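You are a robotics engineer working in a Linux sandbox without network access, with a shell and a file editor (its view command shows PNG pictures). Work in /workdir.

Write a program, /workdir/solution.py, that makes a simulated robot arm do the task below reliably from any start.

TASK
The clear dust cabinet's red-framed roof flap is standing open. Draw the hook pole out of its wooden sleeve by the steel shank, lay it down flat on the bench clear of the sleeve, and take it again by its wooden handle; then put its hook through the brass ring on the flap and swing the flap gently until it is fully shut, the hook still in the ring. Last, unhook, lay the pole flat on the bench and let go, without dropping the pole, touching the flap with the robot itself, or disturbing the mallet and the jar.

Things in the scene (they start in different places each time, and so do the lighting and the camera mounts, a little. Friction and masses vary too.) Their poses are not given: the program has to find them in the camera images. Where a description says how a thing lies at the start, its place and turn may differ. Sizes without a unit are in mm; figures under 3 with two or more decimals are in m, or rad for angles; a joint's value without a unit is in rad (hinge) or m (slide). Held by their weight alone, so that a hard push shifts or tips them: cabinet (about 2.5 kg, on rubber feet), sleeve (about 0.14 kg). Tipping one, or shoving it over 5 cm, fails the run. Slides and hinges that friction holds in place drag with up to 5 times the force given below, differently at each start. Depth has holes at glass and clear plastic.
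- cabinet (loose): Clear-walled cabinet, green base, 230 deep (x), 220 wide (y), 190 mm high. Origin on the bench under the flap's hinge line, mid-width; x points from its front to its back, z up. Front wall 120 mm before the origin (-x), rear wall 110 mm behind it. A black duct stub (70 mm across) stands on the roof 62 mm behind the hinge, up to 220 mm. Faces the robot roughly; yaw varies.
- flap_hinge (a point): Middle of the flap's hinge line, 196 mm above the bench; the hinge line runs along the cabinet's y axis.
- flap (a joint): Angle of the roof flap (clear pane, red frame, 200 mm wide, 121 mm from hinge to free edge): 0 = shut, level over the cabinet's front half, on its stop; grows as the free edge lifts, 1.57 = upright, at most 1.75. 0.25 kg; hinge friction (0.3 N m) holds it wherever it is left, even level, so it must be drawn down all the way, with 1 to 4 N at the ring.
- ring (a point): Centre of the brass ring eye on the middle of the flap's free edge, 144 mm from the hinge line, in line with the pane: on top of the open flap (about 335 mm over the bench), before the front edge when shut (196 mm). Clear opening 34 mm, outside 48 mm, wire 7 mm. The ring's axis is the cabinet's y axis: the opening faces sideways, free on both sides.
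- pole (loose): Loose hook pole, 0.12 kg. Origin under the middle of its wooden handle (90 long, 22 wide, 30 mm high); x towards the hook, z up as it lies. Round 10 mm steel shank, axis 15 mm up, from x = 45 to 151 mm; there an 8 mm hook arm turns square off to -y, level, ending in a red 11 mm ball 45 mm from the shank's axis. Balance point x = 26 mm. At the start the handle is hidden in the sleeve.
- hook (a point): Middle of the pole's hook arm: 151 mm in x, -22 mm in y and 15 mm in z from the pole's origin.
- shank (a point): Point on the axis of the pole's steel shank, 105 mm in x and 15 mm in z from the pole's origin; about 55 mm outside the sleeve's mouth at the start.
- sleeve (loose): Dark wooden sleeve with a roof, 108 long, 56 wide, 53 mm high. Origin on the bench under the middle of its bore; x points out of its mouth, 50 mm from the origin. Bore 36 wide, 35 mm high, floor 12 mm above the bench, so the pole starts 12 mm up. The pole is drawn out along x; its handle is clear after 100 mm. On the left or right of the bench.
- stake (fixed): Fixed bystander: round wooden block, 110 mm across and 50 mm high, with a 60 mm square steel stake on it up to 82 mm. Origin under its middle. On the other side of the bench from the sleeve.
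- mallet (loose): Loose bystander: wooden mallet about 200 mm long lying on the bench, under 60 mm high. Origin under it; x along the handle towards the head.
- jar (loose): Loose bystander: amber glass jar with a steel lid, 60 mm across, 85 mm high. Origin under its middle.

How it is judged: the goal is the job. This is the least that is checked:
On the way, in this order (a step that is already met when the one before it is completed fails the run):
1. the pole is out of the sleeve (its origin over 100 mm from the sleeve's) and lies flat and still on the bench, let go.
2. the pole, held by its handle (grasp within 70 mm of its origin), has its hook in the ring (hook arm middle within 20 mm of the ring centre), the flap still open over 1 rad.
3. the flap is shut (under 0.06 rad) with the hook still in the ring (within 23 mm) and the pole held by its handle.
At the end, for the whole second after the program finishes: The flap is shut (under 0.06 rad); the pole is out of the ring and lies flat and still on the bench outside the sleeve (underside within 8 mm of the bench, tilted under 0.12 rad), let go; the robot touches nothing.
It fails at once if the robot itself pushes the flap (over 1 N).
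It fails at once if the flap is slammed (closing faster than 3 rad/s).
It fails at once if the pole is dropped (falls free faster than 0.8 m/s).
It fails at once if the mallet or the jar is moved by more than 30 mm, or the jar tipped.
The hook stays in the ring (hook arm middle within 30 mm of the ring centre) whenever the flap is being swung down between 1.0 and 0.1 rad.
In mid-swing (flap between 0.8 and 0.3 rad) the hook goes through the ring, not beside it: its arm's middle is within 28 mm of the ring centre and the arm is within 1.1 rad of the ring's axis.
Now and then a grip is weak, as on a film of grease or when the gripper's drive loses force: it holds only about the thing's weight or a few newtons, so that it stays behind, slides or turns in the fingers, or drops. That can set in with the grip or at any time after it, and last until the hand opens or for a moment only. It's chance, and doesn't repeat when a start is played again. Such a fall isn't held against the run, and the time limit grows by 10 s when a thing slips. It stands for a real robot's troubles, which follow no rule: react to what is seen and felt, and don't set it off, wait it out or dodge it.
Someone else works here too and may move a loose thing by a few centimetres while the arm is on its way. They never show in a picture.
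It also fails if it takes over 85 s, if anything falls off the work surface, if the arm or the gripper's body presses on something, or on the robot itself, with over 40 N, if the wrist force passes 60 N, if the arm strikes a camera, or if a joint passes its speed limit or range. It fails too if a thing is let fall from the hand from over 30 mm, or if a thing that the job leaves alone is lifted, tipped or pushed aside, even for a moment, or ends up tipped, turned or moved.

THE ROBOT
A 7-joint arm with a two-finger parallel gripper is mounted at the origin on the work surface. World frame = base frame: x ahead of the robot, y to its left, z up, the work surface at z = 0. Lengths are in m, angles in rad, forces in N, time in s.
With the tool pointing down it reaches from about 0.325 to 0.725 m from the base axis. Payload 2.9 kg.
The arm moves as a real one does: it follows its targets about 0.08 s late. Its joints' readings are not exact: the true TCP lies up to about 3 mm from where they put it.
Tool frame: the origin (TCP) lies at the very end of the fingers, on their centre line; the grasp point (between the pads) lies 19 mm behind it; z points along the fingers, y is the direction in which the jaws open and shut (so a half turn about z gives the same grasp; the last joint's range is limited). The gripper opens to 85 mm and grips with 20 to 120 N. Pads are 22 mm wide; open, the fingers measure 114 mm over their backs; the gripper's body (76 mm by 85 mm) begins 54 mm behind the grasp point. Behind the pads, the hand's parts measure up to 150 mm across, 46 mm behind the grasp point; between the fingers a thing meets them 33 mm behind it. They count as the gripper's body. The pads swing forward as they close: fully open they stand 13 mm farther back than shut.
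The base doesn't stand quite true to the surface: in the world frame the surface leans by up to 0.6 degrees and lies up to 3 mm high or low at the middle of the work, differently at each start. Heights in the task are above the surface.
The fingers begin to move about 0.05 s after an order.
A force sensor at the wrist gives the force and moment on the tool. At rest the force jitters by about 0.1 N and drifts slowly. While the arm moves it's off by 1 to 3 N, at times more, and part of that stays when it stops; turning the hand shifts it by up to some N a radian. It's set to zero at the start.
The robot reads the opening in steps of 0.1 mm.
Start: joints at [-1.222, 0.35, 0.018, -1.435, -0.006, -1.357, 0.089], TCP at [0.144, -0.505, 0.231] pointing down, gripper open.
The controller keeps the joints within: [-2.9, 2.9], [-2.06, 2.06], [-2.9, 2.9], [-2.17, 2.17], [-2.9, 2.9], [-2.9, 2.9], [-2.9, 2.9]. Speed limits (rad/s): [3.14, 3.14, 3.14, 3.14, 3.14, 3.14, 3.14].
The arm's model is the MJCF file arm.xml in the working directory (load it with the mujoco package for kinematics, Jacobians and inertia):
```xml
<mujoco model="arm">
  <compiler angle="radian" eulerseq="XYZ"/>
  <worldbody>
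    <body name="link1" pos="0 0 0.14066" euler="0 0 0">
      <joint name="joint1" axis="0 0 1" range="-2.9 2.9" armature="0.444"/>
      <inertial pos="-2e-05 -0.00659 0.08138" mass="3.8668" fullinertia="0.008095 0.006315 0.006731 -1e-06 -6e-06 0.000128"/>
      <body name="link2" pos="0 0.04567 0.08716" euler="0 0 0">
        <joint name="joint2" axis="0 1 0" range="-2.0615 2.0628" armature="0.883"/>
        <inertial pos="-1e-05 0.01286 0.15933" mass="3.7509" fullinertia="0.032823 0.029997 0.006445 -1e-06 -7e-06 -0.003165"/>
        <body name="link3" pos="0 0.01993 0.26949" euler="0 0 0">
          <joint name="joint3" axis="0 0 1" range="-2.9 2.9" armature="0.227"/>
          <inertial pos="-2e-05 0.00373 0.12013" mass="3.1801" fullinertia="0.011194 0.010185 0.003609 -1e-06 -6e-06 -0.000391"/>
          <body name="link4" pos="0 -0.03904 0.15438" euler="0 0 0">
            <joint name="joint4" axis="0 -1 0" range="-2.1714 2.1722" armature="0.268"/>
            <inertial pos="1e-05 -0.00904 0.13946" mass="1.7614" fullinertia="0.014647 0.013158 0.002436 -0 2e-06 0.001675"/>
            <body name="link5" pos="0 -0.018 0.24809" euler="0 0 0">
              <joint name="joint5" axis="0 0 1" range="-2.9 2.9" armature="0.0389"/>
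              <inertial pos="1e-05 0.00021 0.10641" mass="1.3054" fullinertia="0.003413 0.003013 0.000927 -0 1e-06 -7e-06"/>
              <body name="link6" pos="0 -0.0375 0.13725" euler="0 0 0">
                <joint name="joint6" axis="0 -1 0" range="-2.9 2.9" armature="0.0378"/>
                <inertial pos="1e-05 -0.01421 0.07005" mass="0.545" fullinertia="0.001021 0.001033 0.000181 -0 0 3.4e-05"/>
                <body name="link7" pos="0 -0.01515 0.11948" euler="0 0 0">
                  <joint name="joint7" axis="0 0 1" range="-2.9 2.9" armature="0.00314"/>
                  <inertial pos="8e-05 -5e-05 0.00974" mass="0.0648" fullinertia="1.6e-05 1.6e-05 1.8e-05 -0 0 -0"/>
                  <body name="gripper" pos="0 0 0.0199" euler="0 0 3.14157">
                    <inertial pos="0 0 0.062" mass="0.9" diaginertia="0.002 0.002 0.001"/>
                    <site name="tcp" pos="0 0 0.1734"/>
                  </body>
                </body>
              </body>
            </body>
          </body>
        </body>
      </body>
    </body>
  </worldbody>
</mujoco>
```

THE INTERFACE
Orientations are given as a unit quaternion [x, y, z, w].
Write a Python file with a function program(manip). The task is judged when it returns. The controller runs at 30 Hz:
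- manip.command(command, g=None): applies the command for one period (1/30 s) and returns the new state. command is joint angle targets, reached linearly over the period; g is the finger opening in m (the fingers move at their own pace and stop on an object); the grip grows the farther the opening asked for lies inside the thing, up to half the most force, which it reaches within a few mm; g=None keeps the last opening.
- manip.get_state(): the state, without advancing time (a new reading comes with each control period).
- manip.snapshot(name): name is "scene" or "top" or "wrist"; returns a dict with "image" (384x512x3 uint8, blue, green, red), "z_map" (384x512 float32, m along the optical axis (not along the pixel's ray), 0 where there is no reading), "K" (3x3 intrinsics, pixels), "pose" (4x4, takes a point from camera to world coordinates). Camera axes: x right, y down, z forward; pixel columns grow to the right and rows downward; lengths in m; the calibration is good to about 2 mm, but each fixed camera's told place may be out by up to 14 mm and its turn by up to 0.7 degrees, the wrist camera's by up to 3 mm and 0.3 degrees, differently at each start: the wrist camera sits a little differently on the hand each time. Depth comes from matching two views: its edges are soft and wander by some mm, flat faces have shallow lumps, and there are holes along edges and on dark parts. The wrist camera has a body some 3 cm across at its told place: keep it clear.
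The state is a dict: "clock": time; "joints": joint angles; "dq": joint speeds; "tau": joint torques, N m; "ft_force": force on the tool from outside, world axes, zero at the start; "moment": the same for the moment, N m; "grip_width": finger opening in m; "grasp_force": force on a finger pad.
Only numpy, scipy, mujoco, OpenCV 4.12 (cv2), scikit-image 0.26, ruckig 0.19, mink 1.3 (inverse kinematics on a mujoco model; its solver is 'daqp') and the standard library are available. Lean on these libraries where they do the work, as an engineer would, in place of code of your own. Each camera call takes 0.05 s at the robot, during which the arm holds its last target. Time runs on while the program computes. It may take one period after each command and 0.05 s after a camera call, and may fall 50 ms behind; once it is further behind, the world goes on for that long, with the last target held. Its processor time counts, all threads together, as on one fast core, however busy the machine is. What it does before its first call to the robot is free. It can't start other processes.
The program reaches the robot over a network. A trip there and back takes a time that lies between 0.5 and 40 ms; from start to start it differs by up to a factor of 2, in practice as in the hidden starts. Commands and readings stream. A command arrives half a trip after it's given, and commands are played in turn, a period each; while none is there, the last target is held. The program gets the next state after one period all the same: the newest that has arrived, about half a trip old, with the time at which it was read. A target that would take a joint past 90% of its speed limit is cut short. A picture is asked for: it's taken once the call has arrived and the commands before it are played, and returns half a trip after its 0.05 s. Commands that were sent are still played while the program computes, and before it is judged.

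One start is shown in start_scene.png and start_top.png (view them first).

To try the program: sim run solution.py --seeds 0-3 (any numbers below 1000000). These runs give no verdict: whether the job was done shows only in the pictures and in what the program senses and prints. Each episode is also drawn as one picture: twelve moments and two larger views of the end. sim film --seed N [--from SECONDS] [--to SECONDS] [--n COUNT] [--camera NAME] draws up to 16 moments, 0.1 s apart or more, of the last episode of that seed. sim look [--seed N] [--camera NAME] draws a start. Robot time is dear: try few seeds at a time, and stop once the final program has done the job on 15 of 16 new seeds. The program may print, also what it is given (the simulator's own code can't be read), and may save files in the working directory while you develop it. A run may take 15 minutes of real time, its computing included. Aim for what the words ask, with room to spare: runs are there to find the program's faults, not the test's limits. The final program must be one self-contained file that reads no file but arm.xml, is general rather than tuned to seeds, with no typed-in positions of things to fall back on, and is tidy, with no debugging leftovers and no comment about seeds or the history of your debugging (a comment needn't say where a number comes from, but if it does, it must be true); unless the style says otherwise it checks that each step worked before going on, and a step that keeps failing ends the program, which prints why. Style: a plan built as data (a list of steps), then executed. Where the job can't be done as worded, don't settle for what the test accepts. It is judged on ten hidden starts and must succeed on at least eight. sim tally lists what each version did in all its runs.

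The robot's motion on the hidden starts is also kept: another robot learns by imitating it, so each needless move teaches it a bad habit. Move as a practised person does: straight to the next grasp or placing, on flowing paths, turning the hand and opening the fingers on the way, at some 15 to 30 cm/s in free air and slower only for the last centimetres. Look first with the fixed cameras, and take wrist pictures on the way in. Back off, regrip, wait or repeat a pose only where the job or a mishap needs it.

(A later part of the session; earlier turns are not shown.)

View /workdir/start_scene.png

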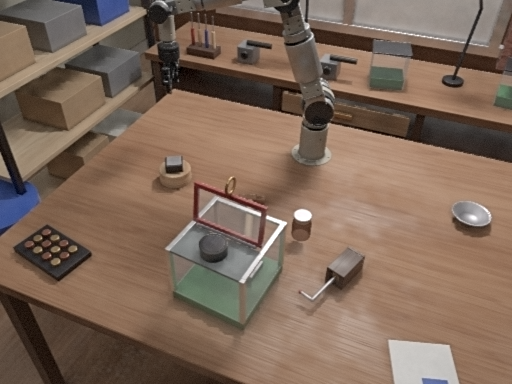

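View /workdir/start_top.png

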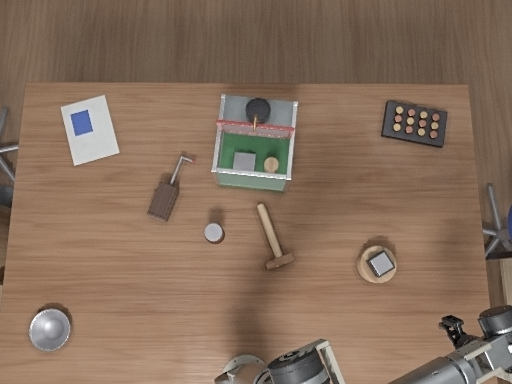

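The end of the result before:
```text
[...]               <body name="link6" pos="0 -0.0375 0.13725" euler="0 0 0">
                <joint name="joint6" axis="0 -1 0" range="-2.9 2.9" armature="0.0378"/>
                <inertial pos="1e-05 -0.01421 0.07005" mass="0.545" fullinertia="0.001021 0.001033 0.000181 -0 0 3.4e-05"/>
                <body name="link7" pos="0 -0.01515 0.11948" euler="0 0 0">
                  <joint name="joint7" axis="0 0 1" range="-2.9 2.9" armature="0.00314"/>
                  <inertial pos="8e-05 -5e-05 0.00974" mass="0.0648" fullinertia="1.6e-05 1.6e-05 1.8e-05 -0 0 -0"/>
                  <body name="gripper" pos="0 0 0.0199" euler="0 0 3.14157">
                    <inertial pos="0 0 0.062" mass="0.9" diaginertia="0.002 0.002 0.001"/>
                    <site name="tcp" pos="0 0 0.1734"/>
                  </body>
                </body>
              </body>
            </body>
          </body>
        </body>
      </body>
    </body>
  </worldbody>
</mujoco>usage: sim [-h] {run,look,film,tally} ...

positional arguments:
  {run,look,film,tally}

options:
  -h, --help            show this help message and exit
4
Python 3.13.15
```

```bash
cd /workdir; sim run --help; sim look --help; sim film --help; sim tally --help; ls pics; for s in 1 2 3 4 5 6; do sim look --seed $s; done; ls pics
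```

```text
usage: sim run [-h] [--seeds SEEDS] [--film] program

positional arguments:
  program

options:
  -h, --help     show this help message and exit
  --seeds SEEDS
  --film
usage: sim look [-h] [--seed SEED] [--camera CAMERA]

options:
  -h, --help       show this help message and exit
  --seed SEED
  --camera CAMERA
usage: sim film [-h] [--seed SEED] [--from START] [--to STOP] [--n N]
                [--camera CAMERA]

options:
  -h, --help       show this help message and exit
  --seed SEED
  --from START
  --to STOP
  --n N
  --camera CAMERA
usage: sim tally [-h] [program]

positional arguments:
  program

options:
  -h, --help  show this help message and exit
picture: /workdir/pics/look_1.png
picture: /workdir/pics/look_2.png
picture: /workdir/pics/look_3.png
picture: /workdir/pics/look_4.png
picture: /workdir/pics/look_5.png
picture: /workdir/pics/look_6.png
look_1.png
look_2.png
look_3.png
look_4.png
look_5.png
look_6.png
```

```bash
cd /workdir; for s in 1 2 3 4 5 6 7 8; do sim look --seed $s --camera top >/dev/null; cp pics/look_$s.png pics/top_$s.png; done; ls pics; python -c "
import cv2,numpy as np
im=[cv2.imread(f'pics/top_{s}.png') for s in range(1,9)]
print(im[0].shape)
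cv2.imwrite('pics/m.png',np.vstack([np.hstack(im[i:i+2]) for i in (0,2,4,6)]))"
```

View /workdir/pics/m.png

```text
look_1.png
look_10.png
look_11.png
look_12.png
look_13.png
look_14.png
look_2.png
look_3.png
look_4.png
look_5.png
look_6.png
look_7.png
look_8.png
look_9.png
top_1.png
top_2.png
top_3.png
top_4.png
top_5.png
top_6.png
top_7.png
top_8.png
(384, 512, 3)
```

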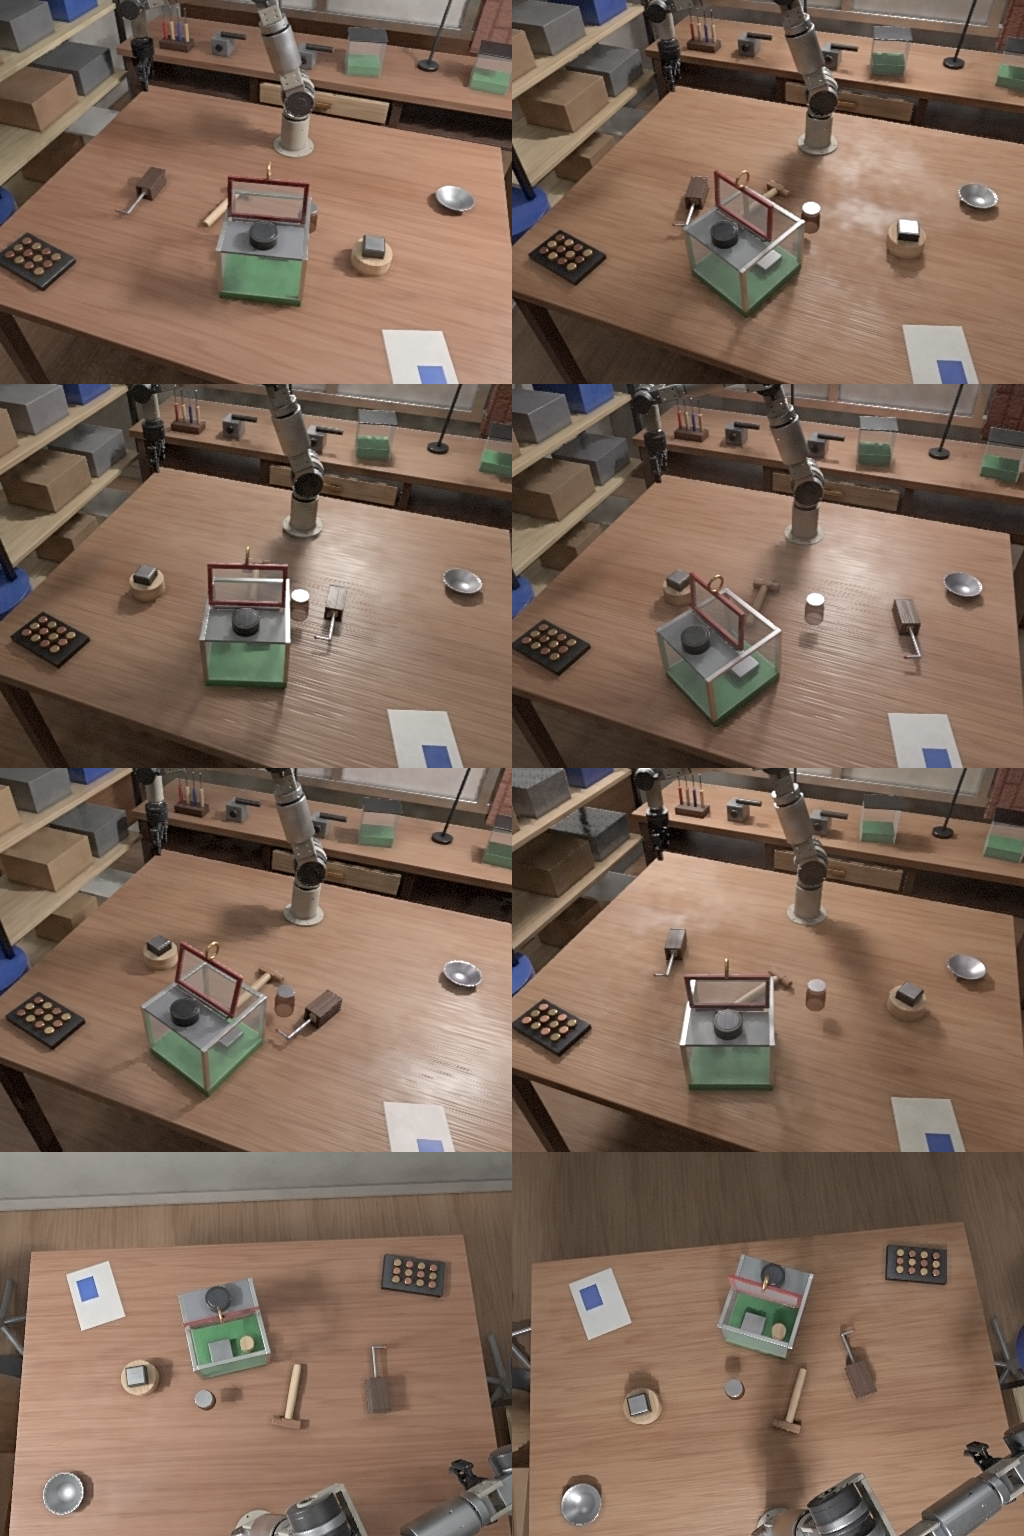

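```bash
cd /workdir; mkdir -p dev data; cat > dev/grab.py <<'E'
import numpy as np, pickle, time, os
def program(manip):
    d={n:manip.snapshot(n) for n in ("scene","top","wrist")}
    d['state']=manip.get_state()
    i=len([f for f in os.listdir('data') if f.startswith('g')])
    key=int(d['top']['image'].astype(np.int64).sum())%100000
    pickle.dump(d,open(f'data/g{key}.pkl','wb'))
    print(key)
    np.set_printoptions(precision=4,suppress=True)
    if i==0:
        for n in ("scene","top","wrist"): print(n,d[n]['K'],d[n]['pose'])
        print(d['state'])
E
time sim run dev/grab.py --seeds 0-7; ls data pics
```

```text
seed 0: ran (1.5 s)
  peaks (forces smoothed over 0.04 s; joint_speed as a share of its limit): {'wrist_N': 0.01, 'joint_speed': 0.0}
  printed:
    180
seed 1: ran (1.51 s)
  peaks (forces smoothed over 0.04 s; joint_speed as a share of its limit): {'wrist_N': 0.2, 'joint_speed': 0.0}
  printed:
    91823
seed 2: ran (1.52 s)
  peaks (forces smoothed over 0.04 s; joint_speed as a share of its limit): {'wrist_N': 0.07, 'joint_speed': 0.0}
  printed:
    53361
    scene [[470.3137   0.     251.2749]
     [  0.     470.3137 190.5371]
     [  0.       0.       1.    ]] [[-0.345   0.624  -0.7011  1.4541]
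     [ 0.9386  0.2248 -0.2618  0.3364]
     [-0.0058 -0.7484 -0.6633  1.0614]
     [ 0.      0.      0.      1.    ]]
    top [[421.5427   0.     255.6278]
     [  0.     421.5427 195.2498]
     [  0.       0.       1.    ]] [[-0.1074 -0.9714  0.2119  0.2908]
     [-0.9942  0.1065 -0.0161  0.0032]
     [-0.0069 -0.2124 -0.9772  1.355 ]
     [ 0.      0.      0.      1.    ]]
    wrist [[343.2965   0.     252.407 ]
     [  0.     343.2965 197.0742]
     [  0.       0.       1.    ]] [[-0.9597 -0.2678 -0.0849  0.1904]
     [-0.2809  0.9132  0.2952 -0.5702]
     [-0.0015  0.3072 -0.9516  0.3711]
     [ 0.      0.      0.      1.    ]]
    {'clock': 0.2083, 'joints': array([-1.218 ,  0.3498,  0.0223, -1.4412, -0.0062, -1.3561,  0.0907]), 'dq': array([ 0.0004,  0.0001, -0.0007,  0.0002,  0.002 ,  0.002 , -0.0004]), 'tau': array([ -0.4849, -34.9498,  -1.1539,  12.2359,  -2.108 ,   0.0511,
             0.0024]), 'ft_force': array([ 0.0192, -0.0179, -0.0317]), 'moment': array([-0.0071, -0.0015,  0.008 ]), 'grasp_force': 0.0, 'grip_width': 0.085344}
seed 3: ran (1.5 s)
  peaks (forces smoothed over 0.04 s; joint_speed as a share of its limit): {'wrist_N': 0.16, 'joint_speed': 0.0}
  printed:
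    20631
seed 4: ran (1.5 s)
  peaks (forces smoothed over 0.04 s; joint_speed as a share of its limit): {'wrist_N': 0.94, 'joint_speed': 0.0}
  printed:
    33515
seed 5: ran (1.52 s)
  peaks (forces smoothed over 0.04 s; joint_speed as a share of its limit): {'wrist_N': 0.01, 'joint_speed': 0.0}
  printed:
    56005
seed 6: ran (1.52 s)
  peaks (forces smoothed over 0.04 s; joint_speed as a share of its limit): {'wrist_N': 0.8, 'joint_speed': 0.01}
  printed:
    78664
seed 7: ran (1.5 s)
  peaks (forces smoothed over 0.04 s; joint_speed as a share of its limit): {'wrist_N': 0.25, 'joint_speed': 0.0}
  printed:
    10736
8 run
data:
g10736.pkl
g180.pkl
g20631.pkl
g33515.pkl
g53361.pkl
g56005.pkl
g78664.pkl
g91823.pkl

pics:
look_1.png
look_10.png
look_11.png
look_12.png
look_13.png
look_14.png
look_2.png
look_3.png
look_4.png
look_5.png
look_6.png
look_7.png
look_8.png
look_9.png
m.png
top_1.png
top_2.png
top_3.png
top_4.png
top_5.png
top_6.png
top_7.png
top_8.png

real	0m11.876s
user	0m0.046s
sys	0m0.004s
```

```bash
cd /workdir; i=0; for k in 180 91823 53361 20631 33515 56005 78664 10736; do mv data/g$k.pkl data/s$i.pkl; i=$((i+1)); done
cat > dev/v.py <<'E'
import numpy as np,pickle,cv2,mujoco
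np.set_printoptions(precision=4,suppress=True,linewidth=150)
def cloud(s):
    K=s['K'];z=s['z_map'];v,u=np.mgrid[:384,:512]
    p=np.stack([(u-K[0,2])/K[0,0]*z,(v-K[1,2])/K[1,1]*z,z],-1)
    return p@s['pose'][:3,:3].T+s['pose'][:3,3]
def hm(s,lo=-0.02,hi=0.12):
    P=cloud(s);h=np.clip((P[...,2]-lo)/(hi-lo),0,1)
    im=cv2.applyColorMap((h*255).astype(np.uint8),cv2.COLORMAP_TURBO);im[s['z_map']==0]=0
    return im
if __name__=='__main__':
    m=mujoco.MjModel.from_xml_path('arm.xml');d=mujoco.MjData(m)
    for i in range(8):
        D=pickle.load(open(f'data/s{i}.pkl','rb'))
        d.qpos[:]=D['state']['joints'];mujoco.mj_kinematics(m,d)
        T=np.eye(4);T[:3,:3]=d.site_xmat[0].reshape(3,3);T[:3,3]=d.site_xpos[0]
        if i==0: print(T)
        print((np.linalg.inv(T)@D['wrist']['pose'])[:3], D['top']['pose'][:3,3], D['scene']['pose'][:3,3])
    D=pickle.load(open(f'data/s0.pkl','rb'))
    cv2.imwrite('pics/m.png',np.vstack([np.hstack([D[n]['image'],hm(D[n]),hm(D[n],0,0.4)]) for n in ('scene','top','wrist')]))
E
python dev/v.py
```

View /workdir/pics/m.png

```text
[[ 0.2752 -0.9614  0.0017  0.1453]
 [-0.9614 -0.2752 -0.0002 -0.505 ]
 [ 0.0007 -0.0016 -1.      0.2311]
 [ 0.      0.      0.      1.    ]]
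[[ 0.0003 -0.9533 -0.302   0.0769]
 [ 1.      0.0004 -0.0004 -0.0223]
 [ 0.0005 -0.302   0.9533 -0.1429]] [ 0.3024 -0.0215  1.3296] [1.4394 0.3252 1.0845]
[[ 0.0003 -0.9533 -0.3021  0.0768]
 [ 1.      0.0004 -0.0003 -0.0223]
 [ 0.0004 -0.3021  0.9533 -0.1429]] [0.2859 0.0002 1.3435] [1.454  0.3127 1.0261]
[[ 0.0002 -0.9533 -0.302   0.0768]
 [ 1.      0.0003 -0.0003 -0.0222]
 [ 0.0004 -0.302   0.9533 -0.1429]] [0.2908 0.0032 1.355 ] [1.4541 0.3364 1.0614]
[[ 0.0003 -0.9533 -0.302   0.0768]
 [ 1.      0.0004 -0.0003 -0.0223]
 [ 0.0004 -0.302   0.9533 -0.1429]] [ 0.2919 -0.0076  1.3505] [1.4472 0.3271 1.0677]
[[ 0.0002 -0.9534 -0.3017  0.0768]
 [ 1.      0.0003 -0.0003 -0.0222]
 [ 0.0003 -0.3017  0.9534 -0.143 ]] [ 0.2853 -0.0124  1.3459] [1.4608 0.3547 1.0632]
[[ 0.0004 -0.9533 -0.302   0.0768]
 [ 1.      0.0005 -0.0004 -0.0223]
 [ 0.0005 -0.302   0.9533 -0.1429]] [ 0.2891 -0.0028  1.3308] [1.4496 0.3149 1.0644]
[[ 0.0002 -0.9534 -0.3016  0.0768]
 [ 1.      0.0005 -0.0008 -0.0224]
 [ 0.0009 -0.3016  0.9534 -0.1431]] [ 0.322  -0.0177  1.3435] [1.4504 0.3303 1.0679]
[[ 0.0004 -0.9533 -0.302   0.0768]
 [ 1.      0.0005 -0.0003 -0.0223]
 [ 0.0004 -0.302   0.9533 -0.1429]] [ 0.2633 -0.025   1.3278] [1.4265 0.3122 1.0443]
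```

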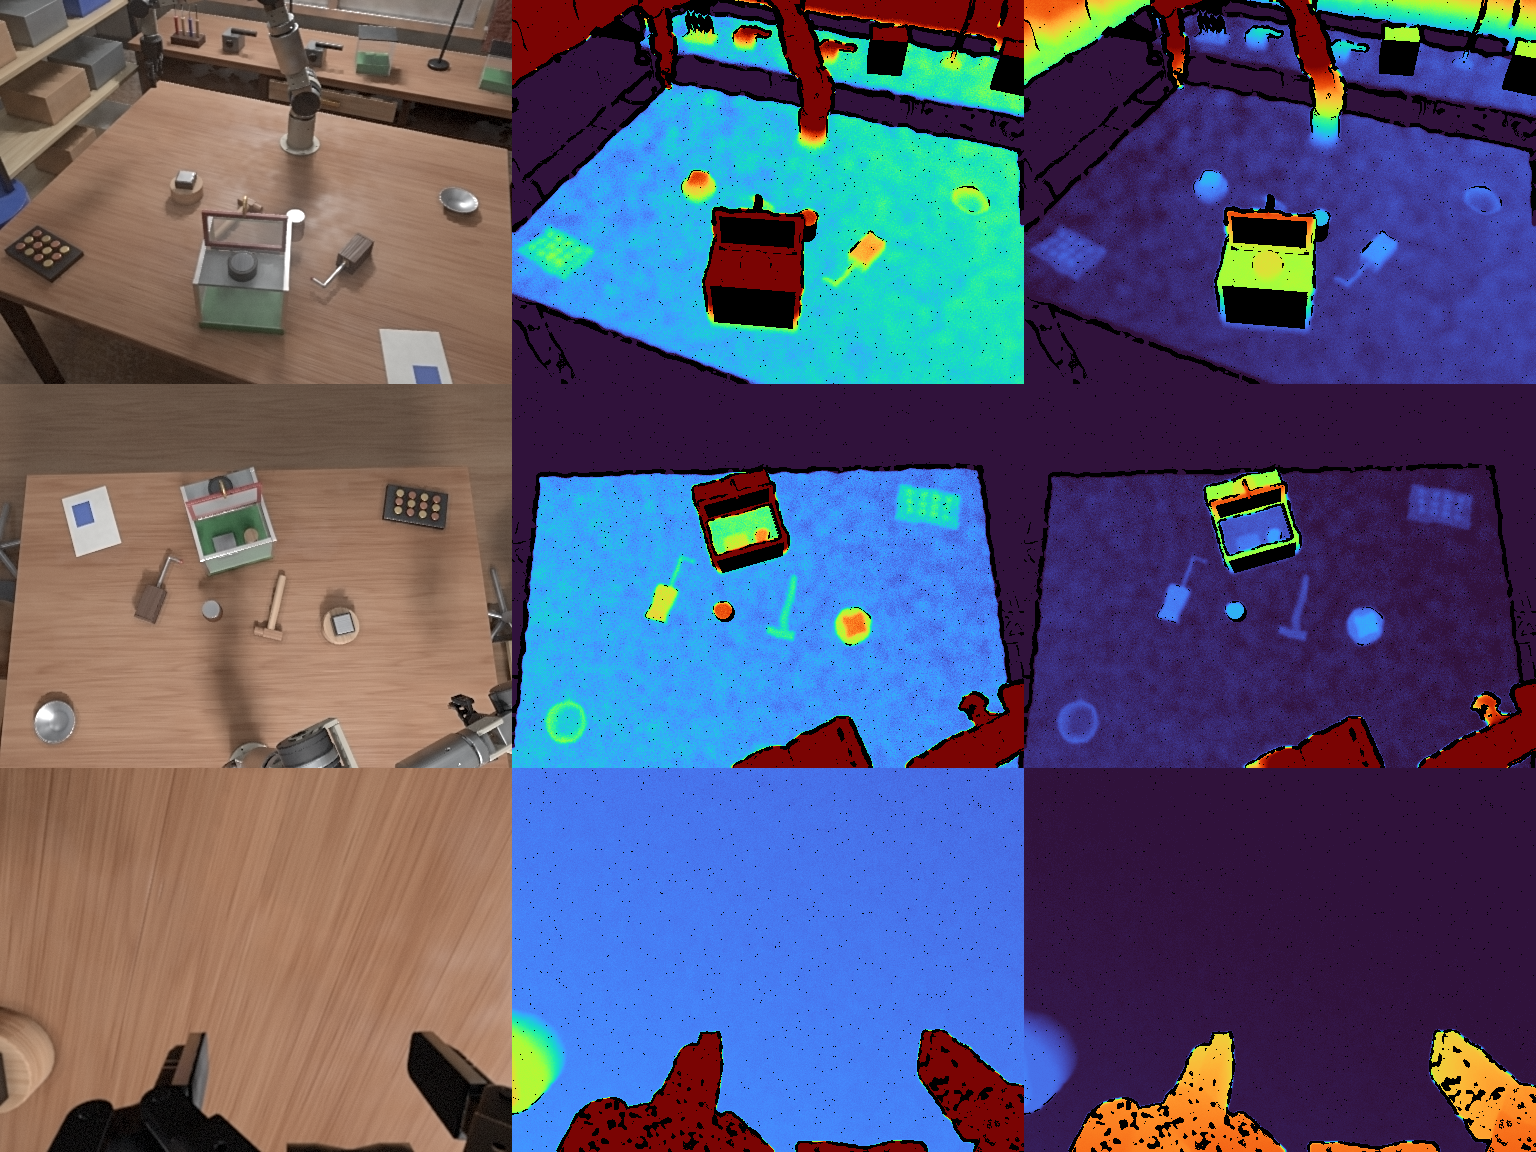

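```bash
cd /workdir; cat > dev/v2.py <<'E'
import sys;sys.path.insert(0,'dev')
from v import *
rows=[]
for i in range(8):
    D=pickle.load(open(f'data/s{i}.pkl','rb'))
    s=D['top'];P=cloud(s)
    ok=(s['z_map']>0)&(abs(P[...,2])<0.04)&(P[...,0]>0.1)&(P[...,0]<0.85)&(abs(P[...,1])<0.6)
    Q=P[ok];w=np.ones(len(Q),bool)
    for it in range(5):
        A=np.c_[Q[:,:2],np.ones(len(Q))];c=np.linalg.lstsq(A[w],Q[w,2],rcond=None)[0];r=Q[:,2]-A@c;w=abs(r)<2.5*r[w].std()
    print(c,r[w].std())
    H=P[...,2]-P[...,0]*c[0]-P[...,1]*c[1]-c[2]
    # ortho
    res=0.002;N=(450,600)
    im=np.zeros(N+(3,),np.uint8);hh=np.zeros(N)
    up=cv2.resize(s['image'],None,fx=3,fy=3,interpolation=cv2.INTER_CUBIC)
    Pu=cv2.resize(P,None,fx=3,fy=3,interpolation=cv2.INTER_NEAREST);Hu=cv2.resize(H,None,fx=3,fy=3,interpolation=cv2.INTER_NEAREST)
    crop=up[180:900,300:1260]
    rows.append(crop)
    # red pts
    b,g,r=[s['image'][...,k].astype(float) for k in range(3)]
    m=(H>0.28)&(H<0.37)&(s['z_map']>0)&(P[...,0]>0.4)&(abs(P[...,1])<0.35)
    print(i,'flap top',P[m].mean(0),H[m].max())
    m=((H>0.035)&(H<0.1)&(s['z_map']>0)&(P[...,0]>0.2)&(abs(P[...,1])<0.55)).astype(np.uint8)
    n,l,st,_=cv2.connectedComponentsWithStats(m)
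    for k in range(1,n):
        if st[k,4]>100: print('   ',st[k,4],P[l==k].mean(0)[:2],np.percentile(H[l==k],80))
cv2.imwrite('pics/m.png',np.vstack([np.hstack(rows[i:i+2]) for i in (0,2)]))
cv2.imwrite('pics/m2.png',np.vstack([np.hstack(rows[i:i+2]) for i in (4,6)]))
E
python dev/v2.py
```

View /workdir/pics/m.png

View /workdir/pics/m2.png

```text
[-0.0024  0.0079  0.0091] 0.003135923442380323
0 flap top [0.7373 0.0567 0.3176] 0.3423131584612387
    137 [0.7771 0.072 ] 0.058418338015064686
    642 [0.6959 0.0488] 0.06930219150693219
    656 [0.5047 0.3067] 0.05341558492777567
    246 [0.471  0.1177] 0.08695260267658073
    980 [ 0.4151 -0.2683] 0.07877129673714775
[-0.0109  0.0106 -0.0014] 0.003275456535051371
1 flap top [0.587  0.089  0.2997] 0.3490354455338896
    876 [0.5639 0.0836] 0.06542803263265061
    950 [0.4721 0.3708] 0.07977073431987587
    662 [ 0.3888 -0.3643] 0.053564043250515954
    250 [0.3987 0.1707] 0.08677693488177805
[0.0057 0.0093 0.0002] 0.0032855410081642834
2 flap top [ 0.6794 -0.0178  0.3158] 0.35005451193086384
    979 [ 0.6545 -0.0174] 0.06384707895696991
    629 [ 0.4449 -0.2967] 0.05573711909672007
    247 [0.4519 0.0994] 0.08896853102460626
    993 [0.4314 0.383 ] 0.08029987809099316
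[ 0.0072 -0.0044  0.0017] 0.003243686491922437
3 flap top [ 0.6274 -0.0027  0.2999] 0.33979910810682273
    863 [0.6092 0.0001] 0.06653434346338426
    973 [ 0.5044 -0.3891] 0.08050052788233897
    268 [0.4535 0.1013] 0.08660693703739403
    631 [0.3872 0.2002] 0.05442497754715604
[-0.0098 -0.0003 -0.0022] 0.003285499168600853
4 flap top [ 0.7194 -0.0305  0.3019] 0.3455031264777872
    827 [ 0.6895 -0.0237] 0.0686026786131634
    943 [ 0.4547 -0.2838] 0.07917085931092367
    238 [0.4264 0.1523] 0.08747317376131898
    656 [0.354  0.4187] 0.05323896530333967
[-0.0011  0.0095 -0.0078] 0.0031892769203673652
5 flap top [ 0.6851 -0.0662  0.2912] 0.34223126604838594
    437 [ 0.6889 -0.1056] 0.07266992207143759
    377 [ 0.685  -0.0258] 0.051845308135475346
    887 [ 0.4265 -0.3651] 0.07974980103699236
    225 [0.496  0.0817] 0.08421974633620415
    589 [0.4707 0.1957] 0.0555655334514801
[-0.0054 -0.0062  0.0083] 0.003182705483131502
6 flap top [ 0.7193 -0.0053  0.315 ] 0.34329727003833593
    695 [ 0.6653 -0.0257] 0.06394154839016858
    265 [0.4477 0.1477] 0.08631898754088917
    1030 [0.3698 0.4036] 0.07821925015731829
    678 [ 0.3575 -0.3716] 0.054157869383899215
[ 0.0135  0.0073 -0.0031] 0.003161539207173868
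7 flap top [ 0.6722 -0.0564  0.3143] 0.3449181182804179
    597 [ 0.6555 -0.0577] 0.0690999359177478
    264 [0.4515 0.1357] 0.08662470200745845
    919 [0.3637 0.3164] 0.07900035667691593
    614 [ 0.4263 -0.358 ] 0.05471199619735175
```

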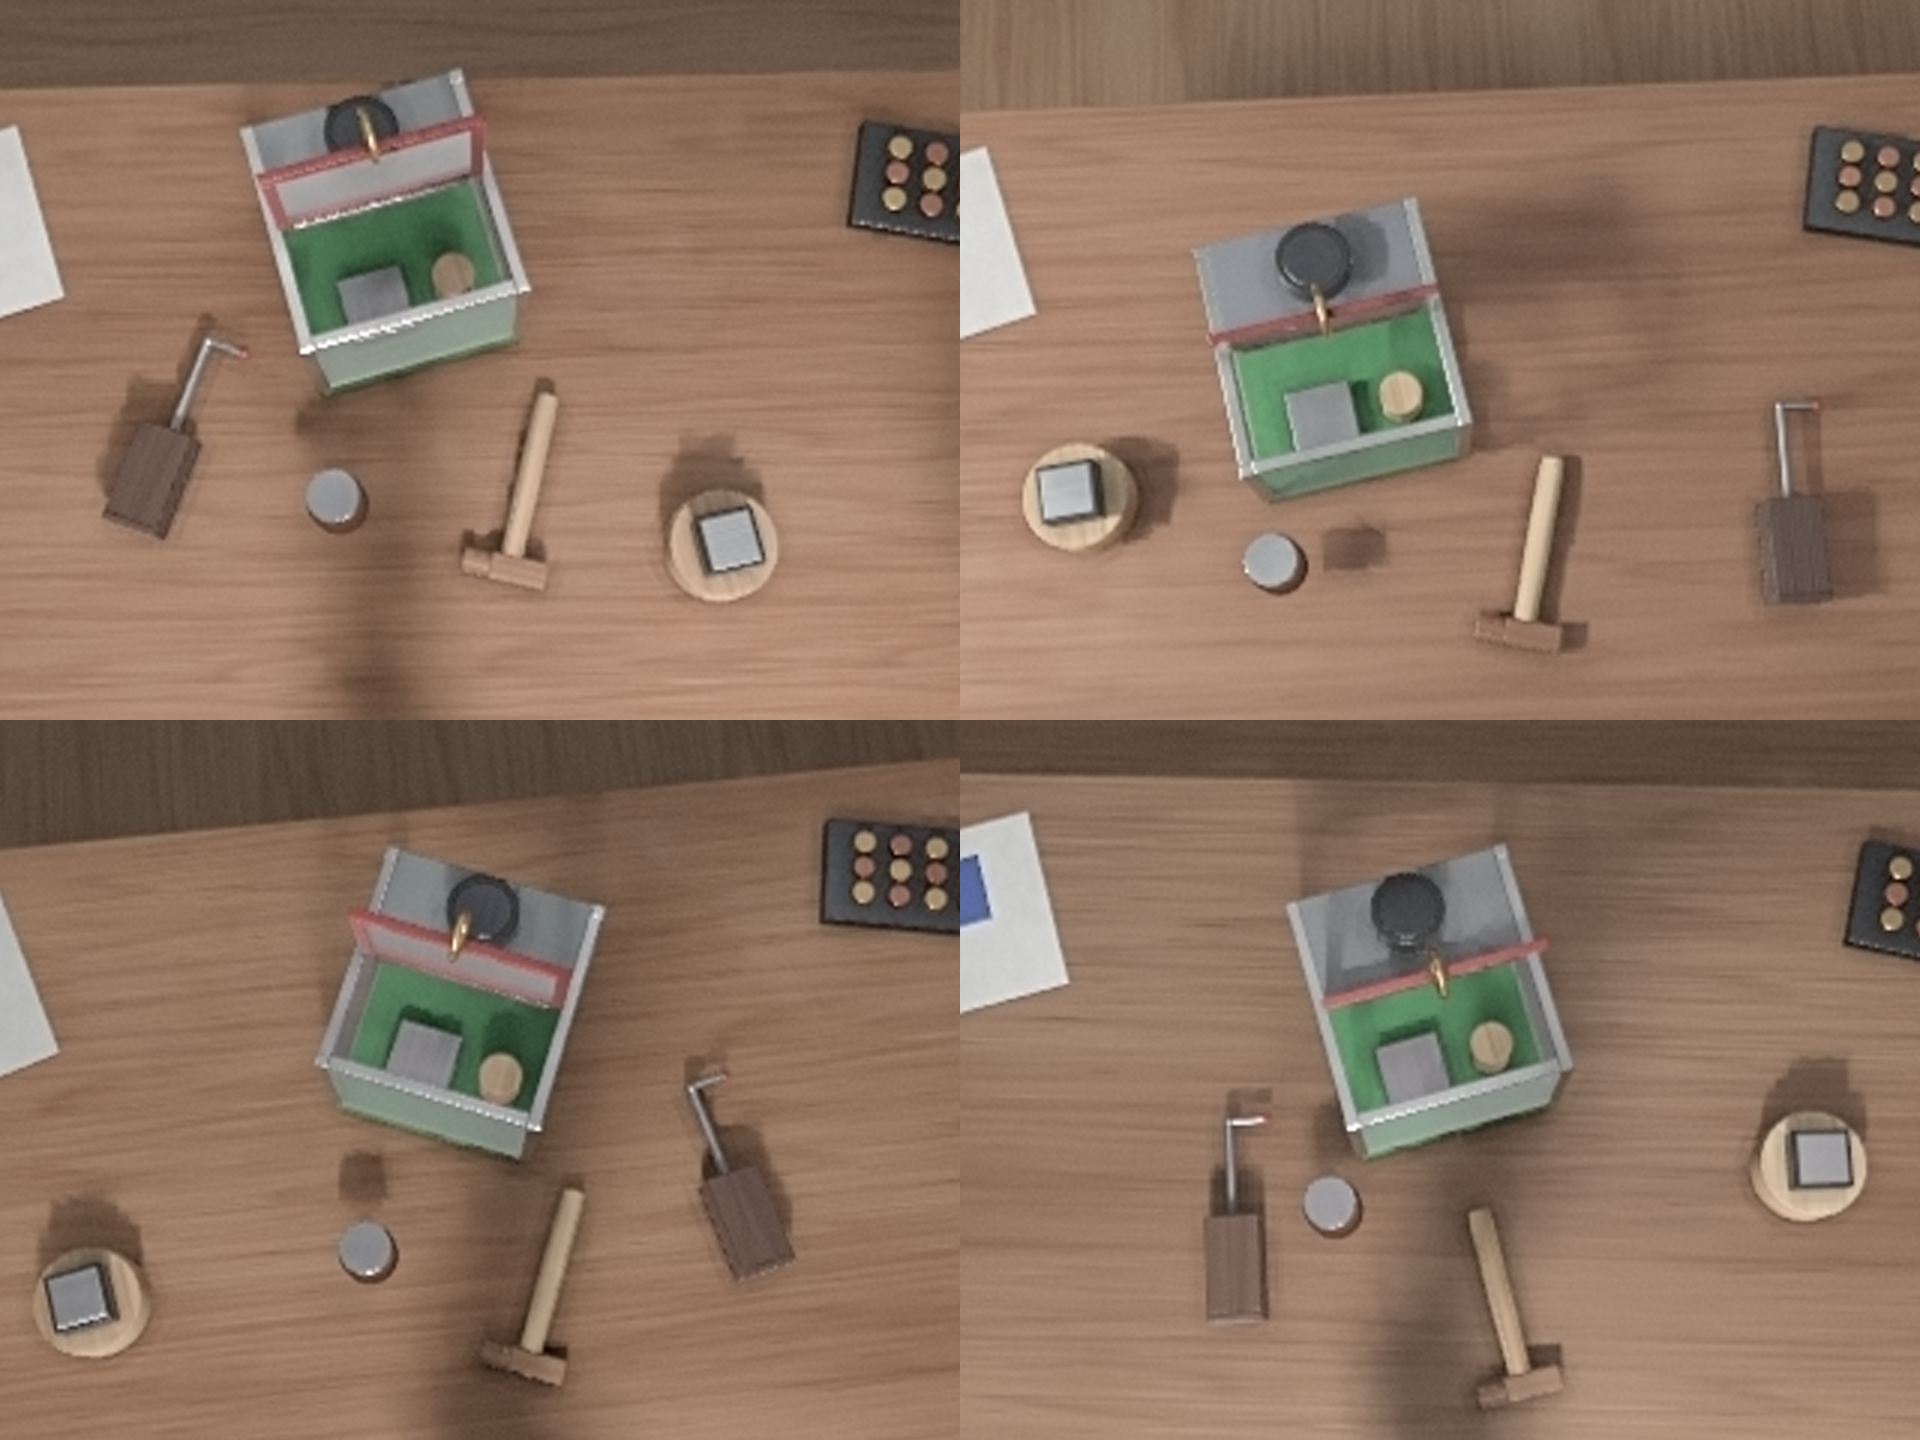

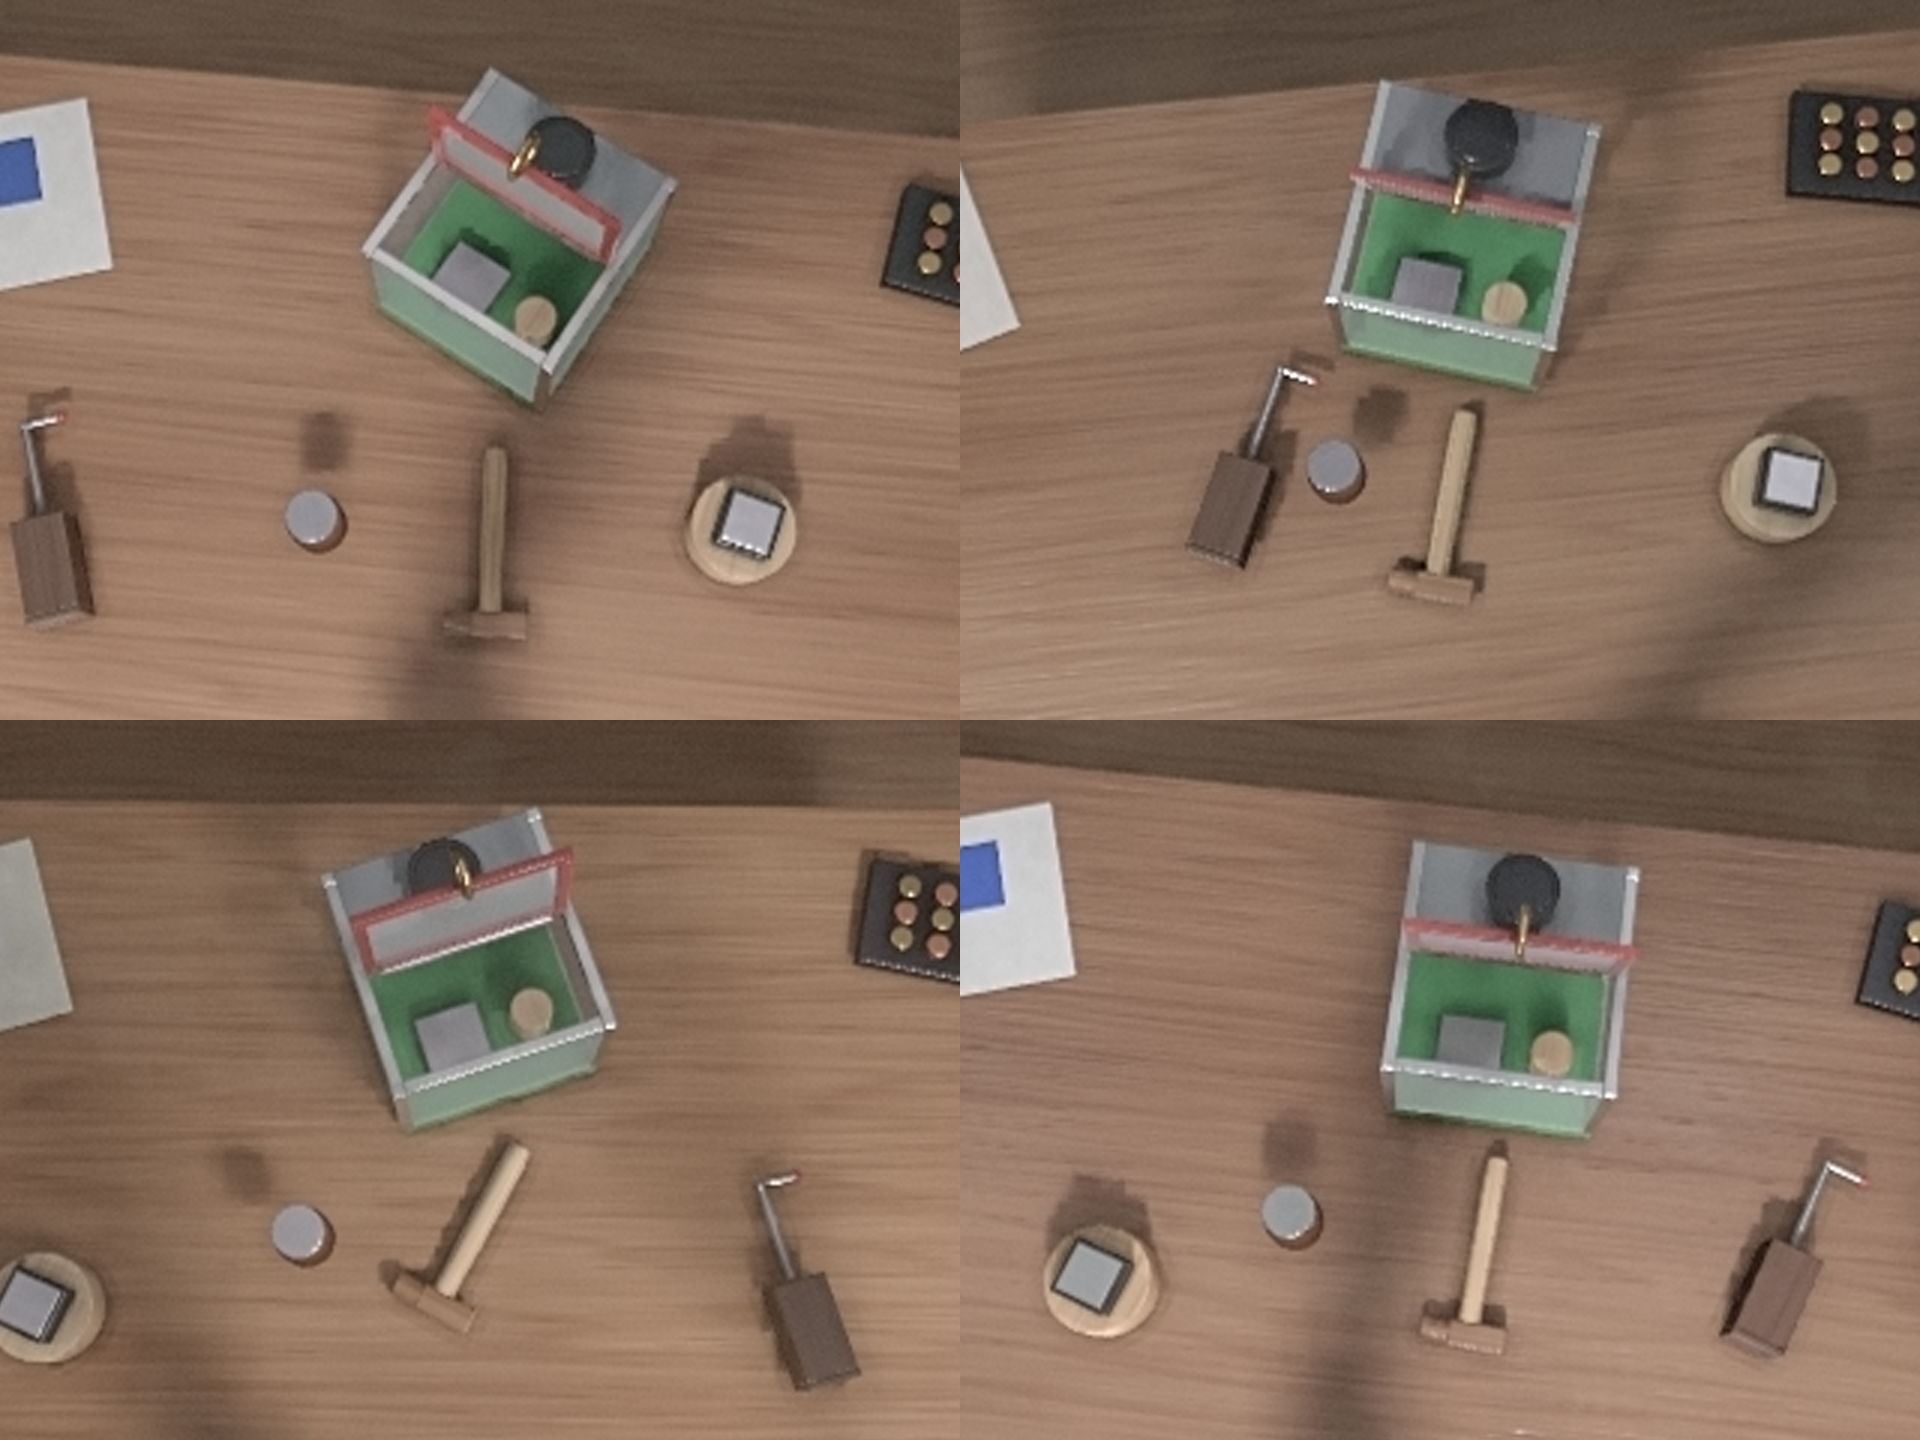

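```bash
cd /workdir; rm pics/top_* pics/look_*; for s in $(seq 10 33); do sim look --seed $s --camera top | awk '{print $2}'; done > /tmp/l.txt; python -c "
import cv2,numpy as np
im=[cv2.imread(f.strip())[50:320,80:440] for f in open('/tmp/l.txt')]
cv2.imwrite('pics/m.png',np.vstack([np.hstack(im[i:i+4]) for i in range(0,24,4)]))
import pickle
D=pickle.load(open('data/s3.pkl','rb'))
cv2.imwrite('pics/m2.png',np.hstack([cv2.resize(D['scene']['image'][:170,110:340],None,fx=4,fy=4,interpolation=cv2.INTER_CUBIC),cv2.resize(D['top']['image'][214:,282:],None,fx=4,fy=4,interpolation=cv2.INTER_CUBIC)]))
"; python -c "
import mink,inspect;print([x for x in dir(mink) if x[0].isupper()]);print(inspect.signature(mink.solve_ik))
import mujoco;print(mujoco.__version__)"
```

View /workdir/pics/m.png

View /workdir/pics/m2.png

```text
['AxisAlignTask', 'CollisionAvoidanceLimit', 'ComTask', 'Configuration', 'ConfigurationLimit', 'Constraint', 'DampingTask', 'DofFreezingTask', 'EqualityConstraintTask', 'FRAME_TO_ENUM', 'FRAME_TO_JAC_FUNC', 'FRAME_TO_POS_ATTR', 'FRAME_TO_XMAT_ATTR', 'FrameTask', 'FreeJointVelocityLimit', 'IntegrationTimestepNotSet', 'InvalidConstraint', 'InvalidDamping', 'InvalidFrame', 'InvalidGain', 'InvalidKeyframe', 'InvalidMocapBody', 'InvalidTarget', 'KineticEnergyRegularizationTask', 'Limit', 'LimitDefinitionError', 'LookAtTask', 'MatrixLieGroup', 'MinkError', 'NoSolutionFound', 'NotWithinConfigurationLimits', 'Objective', 'PostureTask', 'RelativeFrameTask', 'SE3', 'SO3', 'SUPPORTED_FRAMES', 'TargetNotSet', 'Task', 'TaskDefinitionError', 'UnsupportedFrame', 'VelocityLimit']
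(configuration: mink.configuration.Configuration, tasks: Sequence[mink.tasks.task.BaseTask], dt: float, solver: str, damping: float = 1e-12, safety_break: bool = False, limits: Optional[Sequence[mink.limits.limit.Limit]] = None, constraints: Optional[Sequence[mink.tasks.task.Task]] = None, **kwargs) -> numpy.ndarray
3.10.0
```

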